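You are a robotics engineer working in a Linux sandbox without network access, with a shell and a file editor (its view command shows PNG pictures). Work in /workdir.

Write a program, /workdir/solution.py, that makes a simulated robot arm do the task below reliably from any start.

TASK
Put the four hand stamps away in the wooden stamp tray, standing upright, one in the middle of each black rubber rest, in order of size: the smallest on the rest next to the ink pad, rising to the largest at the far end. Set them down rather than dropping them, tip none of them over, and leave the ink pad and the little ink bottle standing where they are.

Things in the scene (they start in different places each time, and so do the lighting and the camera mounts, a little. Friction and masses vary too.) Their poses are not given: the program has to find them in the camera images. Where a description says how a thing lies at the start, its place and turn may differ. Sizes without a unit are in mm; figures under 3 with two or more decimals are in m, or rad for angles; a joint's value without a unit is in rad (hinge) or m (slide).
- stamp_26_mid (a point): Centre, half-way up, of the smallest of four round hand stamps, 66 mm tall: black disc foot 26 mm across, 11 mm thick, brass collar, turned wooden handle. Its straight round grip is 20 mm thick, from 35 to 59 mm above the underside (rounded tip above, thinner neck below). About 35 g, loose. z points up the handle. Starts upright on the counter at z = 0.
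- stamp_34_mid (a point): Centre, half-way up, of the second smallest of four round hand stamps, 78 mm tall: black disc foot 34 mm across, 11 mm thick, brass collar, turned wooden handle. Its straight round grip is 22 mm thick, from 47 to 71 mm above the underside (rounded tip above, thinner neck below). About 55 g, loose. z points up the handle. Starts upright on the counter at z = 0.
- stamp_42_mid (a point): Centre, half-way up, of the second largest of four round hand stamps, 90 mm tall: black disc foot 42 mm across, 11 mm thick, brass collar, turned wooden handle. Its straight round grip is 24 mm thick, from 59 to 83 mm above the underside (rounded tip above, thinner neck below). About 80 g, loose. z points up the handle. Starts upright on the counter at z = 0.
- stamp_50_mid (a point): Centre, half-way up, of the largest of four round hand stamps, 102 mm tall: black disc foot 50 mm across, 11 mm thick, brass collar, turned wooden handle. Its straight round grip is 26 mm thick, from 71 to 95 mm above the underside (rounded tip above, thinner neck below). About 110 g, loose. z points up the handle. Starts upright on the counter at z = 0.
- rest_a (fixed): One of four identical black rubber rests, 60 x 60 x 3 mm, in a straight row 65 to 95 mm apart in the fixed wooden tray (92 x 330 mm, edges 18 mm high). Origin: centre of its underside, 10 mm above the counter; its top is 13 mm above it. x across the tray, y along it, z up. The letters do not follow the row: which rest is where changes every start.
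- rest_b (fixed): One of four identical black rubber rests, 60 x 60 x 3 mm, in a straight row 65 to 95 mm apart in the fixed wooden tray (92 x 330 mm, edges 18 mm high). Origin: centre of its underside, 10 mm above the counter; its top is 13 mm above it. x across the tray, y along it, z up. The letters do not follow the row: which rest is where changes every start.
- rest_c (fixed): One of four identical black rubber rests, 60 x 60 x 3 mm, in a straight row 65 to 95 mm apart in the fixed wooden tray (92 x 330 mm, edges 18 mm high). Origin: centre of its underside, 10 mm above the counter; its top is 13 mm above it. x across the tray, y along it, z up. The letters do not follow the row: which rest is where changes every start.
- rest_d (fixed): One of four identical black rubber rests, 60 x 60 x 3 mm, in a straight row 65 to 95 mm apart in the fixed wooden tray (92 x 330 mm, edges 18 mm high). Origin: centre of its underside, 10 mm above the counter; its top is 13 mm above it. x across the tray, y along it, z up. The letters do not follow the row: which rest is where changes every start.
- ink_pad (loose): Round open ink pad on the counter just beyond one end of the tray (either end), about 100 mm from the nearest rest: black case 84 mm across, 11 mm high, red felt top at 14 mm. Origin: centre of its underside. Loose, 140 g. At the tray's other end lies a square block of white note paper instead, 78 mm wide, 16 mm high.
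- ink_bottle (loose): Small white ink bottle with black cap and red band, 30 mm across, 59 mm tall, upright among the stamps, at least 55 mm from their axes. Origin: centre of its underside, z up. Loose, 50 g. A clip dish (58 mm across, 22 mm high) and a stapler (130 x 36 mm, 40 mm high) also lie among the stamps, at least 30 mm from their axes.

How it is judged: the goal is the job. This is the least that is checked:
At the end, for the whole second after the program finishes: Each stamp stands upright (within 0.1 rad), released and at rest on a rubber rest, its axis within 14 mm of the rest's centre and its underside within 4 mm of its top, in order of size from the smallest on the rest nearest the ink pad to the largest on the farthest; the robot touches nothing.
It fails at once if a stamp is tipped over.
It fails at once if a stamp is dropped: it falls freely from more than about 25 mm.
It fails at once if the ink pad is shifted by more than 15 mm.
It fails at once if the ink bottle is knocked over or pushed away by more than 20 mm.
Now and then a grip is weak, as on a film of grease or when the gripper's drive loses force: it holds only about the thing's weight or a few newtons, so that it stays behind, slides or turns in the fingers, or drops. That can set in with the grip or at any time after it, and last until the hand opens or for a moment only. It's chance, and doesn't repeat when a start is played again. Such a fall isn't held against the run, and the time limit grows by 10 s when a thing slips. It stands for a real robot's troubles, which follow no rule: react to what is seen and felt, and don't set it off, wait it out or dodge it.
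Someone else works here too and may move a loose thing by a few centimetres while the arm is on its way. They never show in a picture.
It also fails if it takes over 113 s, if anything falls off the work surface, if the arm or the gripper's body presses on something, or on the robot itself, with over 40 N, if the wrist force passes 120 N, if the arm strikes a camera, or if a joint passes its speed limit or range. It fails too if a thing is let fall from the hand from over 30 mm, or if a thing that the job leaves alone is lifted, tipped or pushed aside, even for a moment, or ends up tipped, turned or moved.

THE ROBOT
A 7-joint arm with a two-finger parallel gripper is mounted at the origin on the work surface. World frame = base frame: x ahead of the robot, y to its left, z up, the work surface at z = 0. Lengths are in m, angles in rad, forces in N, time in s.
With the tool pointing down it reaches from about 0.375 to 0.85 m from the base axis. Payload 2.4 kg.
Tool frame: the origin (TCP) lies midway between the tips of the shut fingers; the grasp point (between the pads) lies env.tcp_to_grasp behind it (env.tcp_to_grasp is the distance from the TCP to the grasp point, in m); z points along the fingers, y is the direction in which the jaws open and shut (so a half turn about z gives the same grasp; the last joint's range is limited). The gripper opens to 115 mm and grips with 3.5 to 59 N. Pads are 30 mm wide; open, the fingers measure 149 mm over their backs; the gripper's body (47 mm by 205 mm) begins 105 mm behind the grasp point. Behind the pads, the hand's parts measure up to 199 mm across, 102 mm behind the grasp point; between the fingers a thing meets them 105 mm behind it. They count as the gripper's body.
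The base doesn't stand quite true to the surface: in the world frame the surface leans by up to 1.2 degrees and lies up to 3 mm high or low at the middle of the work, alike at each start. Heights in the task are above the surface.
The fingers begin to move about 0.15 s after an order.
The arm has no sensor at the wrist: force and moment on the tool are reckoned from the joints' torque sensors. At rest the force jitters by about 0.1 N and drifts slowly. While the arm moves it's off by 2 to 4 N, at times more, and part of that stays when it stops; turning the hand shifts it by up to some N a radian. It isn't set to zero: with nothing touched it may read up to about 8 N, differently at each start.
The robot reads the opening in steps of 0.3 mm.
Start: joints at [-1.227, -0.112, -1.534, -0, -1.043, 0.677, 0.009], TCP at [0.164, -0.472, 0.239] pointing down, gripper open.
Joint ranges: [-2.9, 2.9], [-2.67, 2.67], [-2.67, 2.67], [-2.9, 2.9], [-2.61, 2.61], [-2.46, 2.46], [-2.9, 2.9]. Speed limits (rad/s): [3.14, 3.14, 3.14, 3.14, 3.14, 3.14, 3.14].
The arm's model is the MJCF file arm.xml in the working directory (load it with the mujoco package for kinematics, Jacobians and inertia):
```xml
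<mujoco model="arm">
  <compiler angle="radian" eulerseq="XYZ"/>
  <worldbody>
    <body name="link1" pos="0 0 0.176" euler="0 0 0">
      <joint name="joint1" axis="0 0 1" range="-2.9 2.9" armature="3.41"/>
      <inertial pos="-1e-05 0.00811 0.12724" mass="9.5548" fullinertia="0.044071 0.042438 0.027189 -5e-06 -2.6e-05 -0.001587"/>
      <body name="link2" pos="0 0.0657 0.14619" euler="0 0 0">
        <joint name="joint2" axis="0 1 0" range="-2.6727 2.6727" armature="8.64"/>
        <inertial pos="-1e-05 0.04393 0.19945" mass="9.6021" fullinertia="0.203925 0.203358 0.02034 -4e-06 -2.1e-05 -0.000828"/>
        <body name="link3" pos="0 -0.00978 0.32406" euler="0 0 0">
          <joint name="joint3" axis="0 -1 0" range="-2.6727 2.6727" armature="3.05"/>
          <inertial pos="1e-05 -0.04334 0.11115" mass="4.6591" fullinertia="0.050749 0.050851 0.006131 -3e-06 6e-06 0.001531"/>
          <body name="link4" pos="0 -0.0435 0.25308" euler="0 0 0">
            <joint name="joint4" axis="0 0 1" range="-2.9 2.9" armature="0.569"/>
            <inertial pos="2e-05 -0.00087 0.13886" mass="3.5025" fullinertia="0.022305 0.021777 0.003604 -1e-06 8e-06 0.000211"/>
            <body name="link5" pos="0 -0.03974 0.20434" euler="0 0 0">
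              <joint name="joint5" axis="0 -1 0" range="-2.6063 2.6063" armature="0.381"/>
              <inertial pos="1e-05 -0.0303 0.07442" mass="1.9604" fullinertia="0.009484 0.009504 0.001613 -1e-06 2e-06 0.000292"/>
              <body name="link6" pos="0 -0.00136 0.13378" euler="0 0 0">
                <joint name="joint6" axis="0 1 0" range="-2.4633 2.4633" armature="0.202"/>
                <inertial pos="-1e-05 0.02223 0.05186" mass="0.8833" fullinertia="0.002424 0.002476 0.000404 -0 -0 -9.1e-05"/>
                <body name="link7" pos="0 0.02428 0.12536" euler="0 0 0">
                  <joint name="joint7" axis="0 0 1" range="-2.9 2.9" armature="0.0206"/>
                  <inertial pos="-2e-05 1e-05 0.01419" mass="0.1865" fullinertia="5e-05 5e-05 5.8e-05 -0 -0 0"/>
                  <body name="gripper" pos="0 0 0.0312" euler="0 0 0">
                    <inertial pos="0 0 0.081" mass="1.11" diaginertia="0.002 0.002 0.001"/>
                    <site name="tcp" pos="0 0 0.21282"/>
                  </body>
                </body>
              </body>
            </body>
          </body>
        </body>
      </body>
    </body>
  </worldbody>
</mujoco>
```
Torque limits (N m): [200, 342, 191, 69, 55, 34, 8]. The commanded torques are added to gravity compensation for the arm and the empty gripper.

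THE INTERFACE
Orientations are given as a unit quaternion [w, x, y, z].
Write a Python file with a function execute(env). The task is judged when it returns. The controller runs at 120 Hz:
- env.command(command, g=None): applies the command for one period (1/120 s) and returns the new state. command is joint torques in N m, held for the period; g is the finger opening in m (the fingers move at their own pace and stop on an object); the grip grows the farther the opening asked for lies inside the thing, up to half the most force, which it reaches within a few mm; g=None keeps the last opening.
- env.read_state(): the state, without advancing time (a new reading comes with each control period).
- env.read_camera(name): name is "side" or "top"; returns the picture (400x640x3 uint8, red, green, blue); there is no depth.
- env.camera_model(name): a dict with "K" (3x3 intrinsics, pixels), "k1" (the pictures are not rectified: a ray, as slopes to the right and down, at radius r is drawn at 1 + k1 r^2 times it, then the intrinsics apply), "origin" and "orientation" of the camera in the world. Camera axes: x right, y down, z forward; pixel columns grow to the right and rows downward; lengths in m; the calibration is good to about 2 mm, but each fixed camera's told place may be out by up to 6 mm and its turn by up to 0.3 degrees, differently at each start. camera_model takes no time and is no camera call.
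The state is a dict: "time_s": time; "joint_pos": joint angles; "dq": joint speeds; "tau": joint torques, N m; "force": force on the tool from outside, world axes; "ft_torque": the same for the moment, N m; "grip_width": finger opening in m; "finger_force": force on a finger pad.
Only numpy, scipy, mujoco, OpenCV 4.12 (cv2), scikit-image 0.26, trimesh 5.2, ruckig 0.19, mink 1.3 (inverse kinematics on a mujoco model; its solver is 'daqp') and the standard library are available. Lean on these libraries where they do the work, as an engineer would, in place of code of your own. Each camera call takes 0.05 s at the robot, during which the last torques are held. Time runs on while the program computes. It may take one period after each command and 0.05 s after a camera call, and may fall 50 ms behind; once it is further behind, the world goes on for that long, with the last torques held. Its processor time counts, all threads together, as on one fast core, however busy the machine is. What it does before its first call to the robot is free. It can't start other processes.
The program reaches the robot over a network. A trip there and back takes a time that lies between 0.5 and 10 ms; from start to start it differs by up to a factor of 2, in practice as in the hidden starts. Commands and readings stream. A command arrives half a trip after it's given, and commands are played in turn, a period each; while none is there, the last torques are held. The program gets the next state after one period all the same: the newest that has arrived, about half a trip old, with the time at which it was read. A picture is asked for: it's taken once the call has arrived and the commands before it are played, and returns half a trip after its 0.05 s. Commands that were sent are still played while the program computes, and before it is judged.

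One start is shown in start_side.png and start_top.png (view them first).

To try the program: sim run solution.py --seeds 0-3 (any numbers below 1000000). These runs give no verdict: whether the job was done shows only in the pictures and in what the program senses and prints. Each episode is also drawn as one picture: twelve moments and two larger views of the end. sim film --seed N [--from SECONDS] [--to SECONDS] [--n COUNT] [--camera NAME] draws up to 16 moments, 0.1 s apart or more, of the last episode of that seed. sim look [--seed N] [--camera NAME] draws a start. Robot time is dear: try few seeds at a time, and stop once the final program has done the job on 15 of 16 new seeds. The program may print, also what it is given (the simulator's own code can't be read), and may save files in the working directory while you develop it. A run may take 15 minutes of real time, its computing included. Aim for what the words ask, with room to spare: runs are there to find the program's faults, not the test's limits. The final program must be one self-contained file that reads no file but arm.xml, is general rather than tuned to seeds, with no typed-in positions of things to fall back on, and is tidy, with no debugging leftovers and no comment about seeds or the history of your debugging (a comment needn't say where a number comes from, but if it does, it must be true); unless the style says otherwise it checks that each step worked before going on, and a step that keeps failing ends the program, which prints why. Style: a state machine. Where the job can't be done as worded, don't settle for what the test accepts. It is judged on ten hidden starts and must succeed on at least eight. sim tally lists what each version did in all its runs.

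View /workdir/start_side.png

View /workdir/start_top.png

```bash
cd /workdir; ls -la; cat arm.xml | head -5; sim --help; sim run --help; sim look --help; sim film --help; nproc; python -V
```

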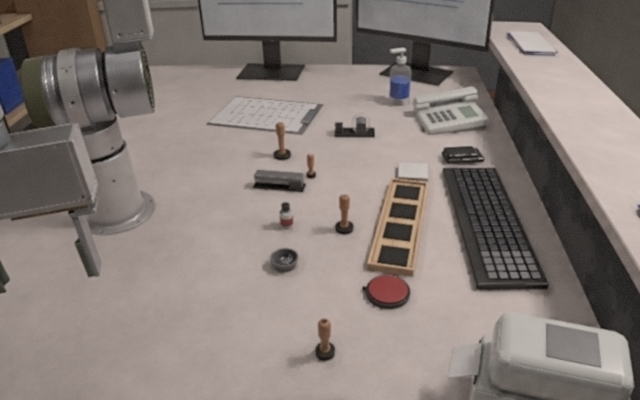

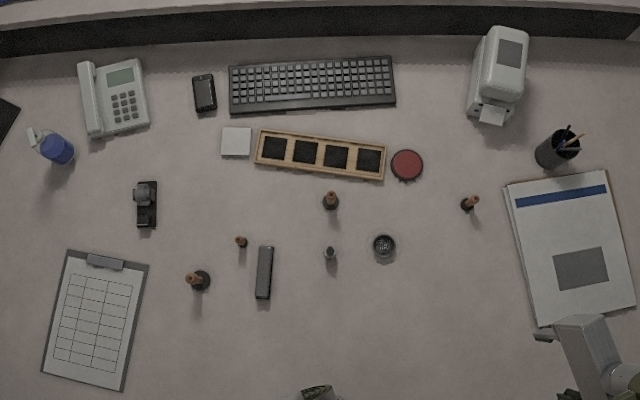

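```text
total 648
drwxr-xr-x  3 agent agent   4096 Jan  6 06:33 .
drwxr-xr-x 23 root  root    4096 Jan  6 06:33 ..
-rw-r--r--  1 agent agent   2429 Jan  1  1970 arm.xml
drwxr-xr-x  2 agent agent   4096 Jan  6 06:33 pics
-rw-r--r--  1 agent agent 315953 Jan  1  1970 start_side.png
-rw-r--r--  1 agent agent 324166 Jan  1  1970 start_top.png
<mujoco model="arm">
  <compiler angle="radian" eulerseq="XYZ"/>
  <worldbody>
    <body name="link1" pos="0 0 0.176" euler="0 0 0">
      <joint name="joint1" axis="0 0 1" range="-2.9 2.9" armature="3.41"/>
usage: sim [-h] {run,look,film,tally} ...

positional arguments:
  {run,look,film,tally}

options:
  -h, --help            show this help message and exit
usage: sim run [-h] [--seeds SEEDS] [--film] program

positional arguments:
  program

options:
  -h, --help     show this help message and exit
  --seeds SEEDS
  --film
usage: sim look [-h] [--seed SEED] [--camera CAMERA]

options:
  -h, --help       show this help message and exit
  --seed SEED
  --camera CAMERA
usage: sim film [-h] [--seed SEED] [--from START] [--to STOP] [--n N]
                [--camera CAMERA]

options:
  -h, --help       show this help message and exit
  --seed SEED
  --from START
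  --to STOP
  --n N
  --camera CAMERA
4
Python 3.13.15
```

```bash
cd /workdir; time sim look --seed 1; sim look --seed 2 --camera top; ls -la pics; sim tally
```

```text
picture: /workdir/pics/look_1.png
picture: /workdir/pics/look_2.png
total 632
drwxr-xr-x 2 agent agent   4096 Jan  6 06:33 .
drwxr-xr-x 3 agent agent   4096 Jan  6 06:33 ..
-rw-r--r-- 1 agent agent 312178 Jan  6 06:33 look_1.png
-rw-r--r-- 1 agent agent 322570 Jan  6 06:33 look_2.png
no runs yet

real	0m4.011s
user	0m0.026s
sys	0m0.011s
```

View /workdir/pics/look_1.png

View /workdir/pics/look_2.png

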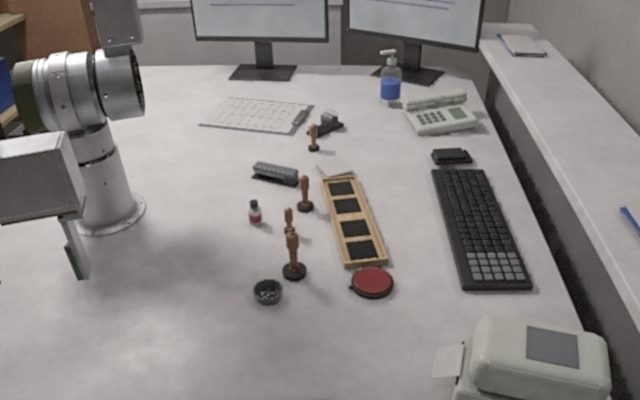

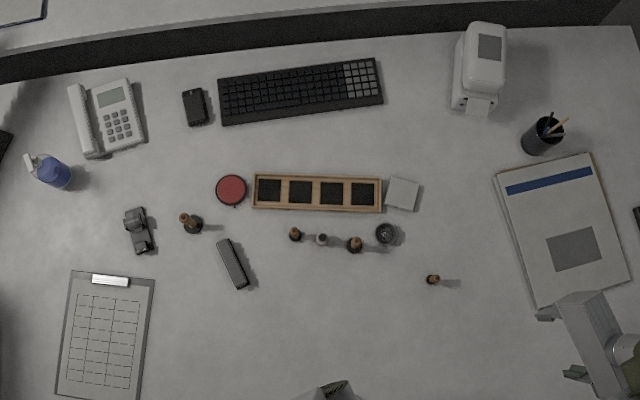

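```bash
cd /workdir; mkdir -p data dev; cat > dev/cap.py <<'E'
import numpy as np, pickle, time, os
def execute(env):
    s=env.read_state()
    d={'state':s,'t2g':env.tcp_to_grasp}
    for c in('top','side'):
        d[c]=env.read_camera(c); d[c+'_m']=env.camera_model(c)
    d['top2']=env.read_camera('top')
    print(env.tcp_to_grasp,s,d['top_m'],d['side_m'],env.read_state()['time_s'],[a for a in dir(env) if not a.startswith('_')])
    pickle.dump(d,open('/workdir/data/cap_%d.pkl'%time.time_ns(),'wb'))
E
time sim run dev/cap.py --seeds 0-3; ls data pics
```

```text
seed 0: ran (1.47 s)
  peaks (forces smoothed over 0.04 s; joint_speed as a share of its limit): {'wrist_N': 1.79, 'joint_speed': 0.02}
  printed:
    0.0115 {'time_s': 0.0, 'joint_pos': array([-1.22741697e+00, -1.06198897e-01, -1.54563935e+00,  1.43148817e-03,
           -1.04538053e+00,  6.76938751e-01,  8.81054397e-03]), 'dq': array([-2.59793160e-03, -1.07707505e-03, -2.14148873e-03, -8.50751941e-05,
            1.22086736e-03,  3.97883673e-03,  3.92703919e-04]), 'tau': array([ -0.24380344, -33.89384555,  41.62723329,  -2.58841862,
             2.83313671,  -0.05116043,  -0.04601706]), 'force': array([ 1.71047525,  1.19308016, -1.86480241]), 'ft_torque': array([ 0.20050993, -0.38407866, -0.06207994]), 'finger_force': 0.0, 'grip_width': 0.115254} {'K': array([[479.26975082,   0.        , 318.83690419],
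           [  0.        , 479.26975082, 210.91160719],
           [  0.        ,   0.        ,   1.        ]]), 'k1': -0.13713739269242836, 'origin': array([3.16515232e-01, 9.84997711e-04, 1.18132755e+00]), 'orientation': array([ 0.0610573 , -0.69510014,  0.71289932, -0.06987386])} {'K': array([[512.31084309,   0.        , 321.7574063 ],
           [  0.        , 512.31084309, 197.00761159],
           [  0.        ,   0.        ,   1.        ]]), 'k1': -0.11333755880787011, 'origin': array([ 0.62290964, -0.95558278,  0.69042907]), 'orientation': array([-0.4710992 ,  0.88081923,  0.03925478, -0.02611685])} 0.1667 ['IKError', 'camera_model', 'command', 'read_camera', 'read_state', 'tcp_to_grasp']
seed 1: ran (1.46 s)
  peaks (forces smoothed over 0.04 s; joint_speed as a share of its limit): {'wrist_N': 1.75, 'joint_speed': 0.02}
  printed:
    0.0115 {'time_s': 0.0, 'joint_pos': array([-1.22740987e+00, -1.06192385e-01, -1.54564925e+00,  1.42441566e-03,
           -1.04537852e+00,  6.76957545e-01,  8.79649991e-03]), 'dq': array([-0.00222052, -0.00011858,  0.0027826 ,  0.00214768,  0.00154484,
            0.00201977,  0.00113213]), 'tau': array([  1.2721242 , -33.40625818,  40.17042901,  -1.22586671,
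             1.81488384,   0.55783532,   0.04789365]), 'force': array([-0.40097563, -2.63071468, -0.52115569]), 'ft_torque': array([-0.10438736,  0.00239807,  0.04509663]), 'finger_force': 0.0, 'grip_width': 0.115254} {'K': array([[479.26975082,   0.        , 318.83690419],
           [  0.        , 479.26975082, 210.91160719],
           [  0.        ,   0.        ,   1.        ]]), 'k1': -0.13713739269242836, 'origin': array([0.29935077, 0.0118086 , 1.20254002]), 'orientation': array([ 0.06583047, -0.68934771,  0.71795068, -0.0708019 ])} {'K': array([[512.31084309,   0.        , 321.7574063 ],
           [  0.        , 512.31084309, 197.00761159],
           [  0.        ,   0.        ,   1.        ]]), 'k1': -0.11333755880787011, 'origin': array([ 0.622708  , -0.94108359,  0.70468133]), 'orientation': array([-0.46448922,  0.88457616,  0.02330157, -0.0350972 ])} 0.1583 ['IKError', 'camera_model', 'command', 'read_camera', 'read_state', 'tcp_to_grasp']
seed 2: ran (1.47 s)
  peaks (forces smoothed over 0.04 s; joint_speed as a share of its limit): {'wrist_N': 1.79, 'joint_speed': 0.02}
  printed:
    0.0115 {'time_s': 0.0, 'joint_pos': array([-1.22740030e+00, -1.06192142e-01, -1.54564468e+00,  1.43082559e-03,
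           -1.04538625e+00,  6.76963246e-01,  8.80123514e-03]), 'dq': array([ 0.00159187,  0.00091118,  0.00154269, -0.00196665,  0.00122623,
            0.00070286,  0.00033432]), 'tau': array([ 7.08243165e-01, -3.39401338e+01,  4.15808127e+01, -1.46717273e+00,
            2.71643482e+00,  4.77597180e-02,  1.55512382e-02]), 'force': array([-0.14661297,  0.22530564, -1.99773462]), 'ft_torque': array([-0.04254776,  0.14633663,  0.01769261]), 'finger_force': 0.0, 'grip_width': 0.115254} {'K': array([[479.26975082,   0.        , 318.83690419],
           [  0.        , 479.26975082, 210.91160719],
           [  0.        ,   0.        ,   1.        ]]), 'k1': -0.13713739269242836, 'origin': array([0.31086284, 0.02882468, 1.20746229]), 'orientation': array([ 0.05798688, -0.66483745,  0.7407944 , -0.0765006 ])} {'K': array([[512.31084309,   0.        , 321.7574063 ],
           [  0.        , 512.31084309, 197.00761159],
           [  0.        ,   0.        ,   1.        ]]), 'k1': -0.11333755880787011, 'origin': array([ 0.61933311, -0.93689386,  0.72644713]), 'orientation': array([-0.45331375,  0.89034646,  0.03659056, -0.02123575])} 0.1667 ['IKError', 'camera_model', 'command', 'read_camera', 'read_state', 'tcp_to_grasp']
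seed 3: ran (1.47 s)
  peaks (forces smoothed over 0.04 s; joint_speed as a share of its limit): {'wrist_N': 1.79, 'joint_speed': 0.02}
  printed:
    0.0115 {'time_s': 0.0, 'joint_pos': array([-1.22740719e+00, -1.06193420e-01, -1.54565178e+00,  1.43001813e-03,
           -1.04536896e+00,  6.76953801e-01,  8.80347563e-03]), 'dq': array([ 2.44665371e-04,  1.42055635e-03, -5.13338282e-04, -1.36573182e-03,
           -2.41745726e-05, -1.50968099e-03, -2.25296268e-06]), 'tau': array([  0.11007638, -32.00977359,  39.62165077,  -2.00984729,
             2.59867499,  -0.12577138,  -0.0401946 ]), 'force': array([1.01715233, 0.98497935, 2.02686057]), 'ft_torque': array([ 0.14619301, -0.05531388, -0.05151411]), 'finger_force': 0.0, 'grip_width': 0.115254} {'K': array([[479.26975082,   0.        , 318.83690419],
           [  0.        , 479.26975082, 210.91160719],
           [  0.        ,   0.        ,   1.        ]]), 'k1': -0.13713739269242836, 'origin': array([0.32390718, 0.01203717, 1.20836141]), 'orientation': array([-0.05471226,  0.71312208, -0.69656319,  0.05712423])} {'K': array([[512.31084309,   0.        , 321.7574063 ],
           [  0.        , 512.31084309, 197.00761159],
           [  0.        ,   0.        ,   1.        ]]), 'k1': -0.11333755880787011, 'origin': array([ 0.6024677 , -0.93171989,  0.69117166]), 'orientation': array([-0.46738729,  0.88293153,  0.03709184, -0.02460128])} 0.1667 ['IKError', 'camera_model', 'command', 'read_camera', 'read_state', 'tcp_to_grasp']
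4 run
data:
cap_1799217311407697844.pkl
cap_1799217312254179850.pkl
cap_1799217312895856464.pkl
cap_1799217312905933631.pkl

pics:
look_1.png
look_2.png

real	0m5.262s
user	0m0.032s
sys	0m0.004s
```

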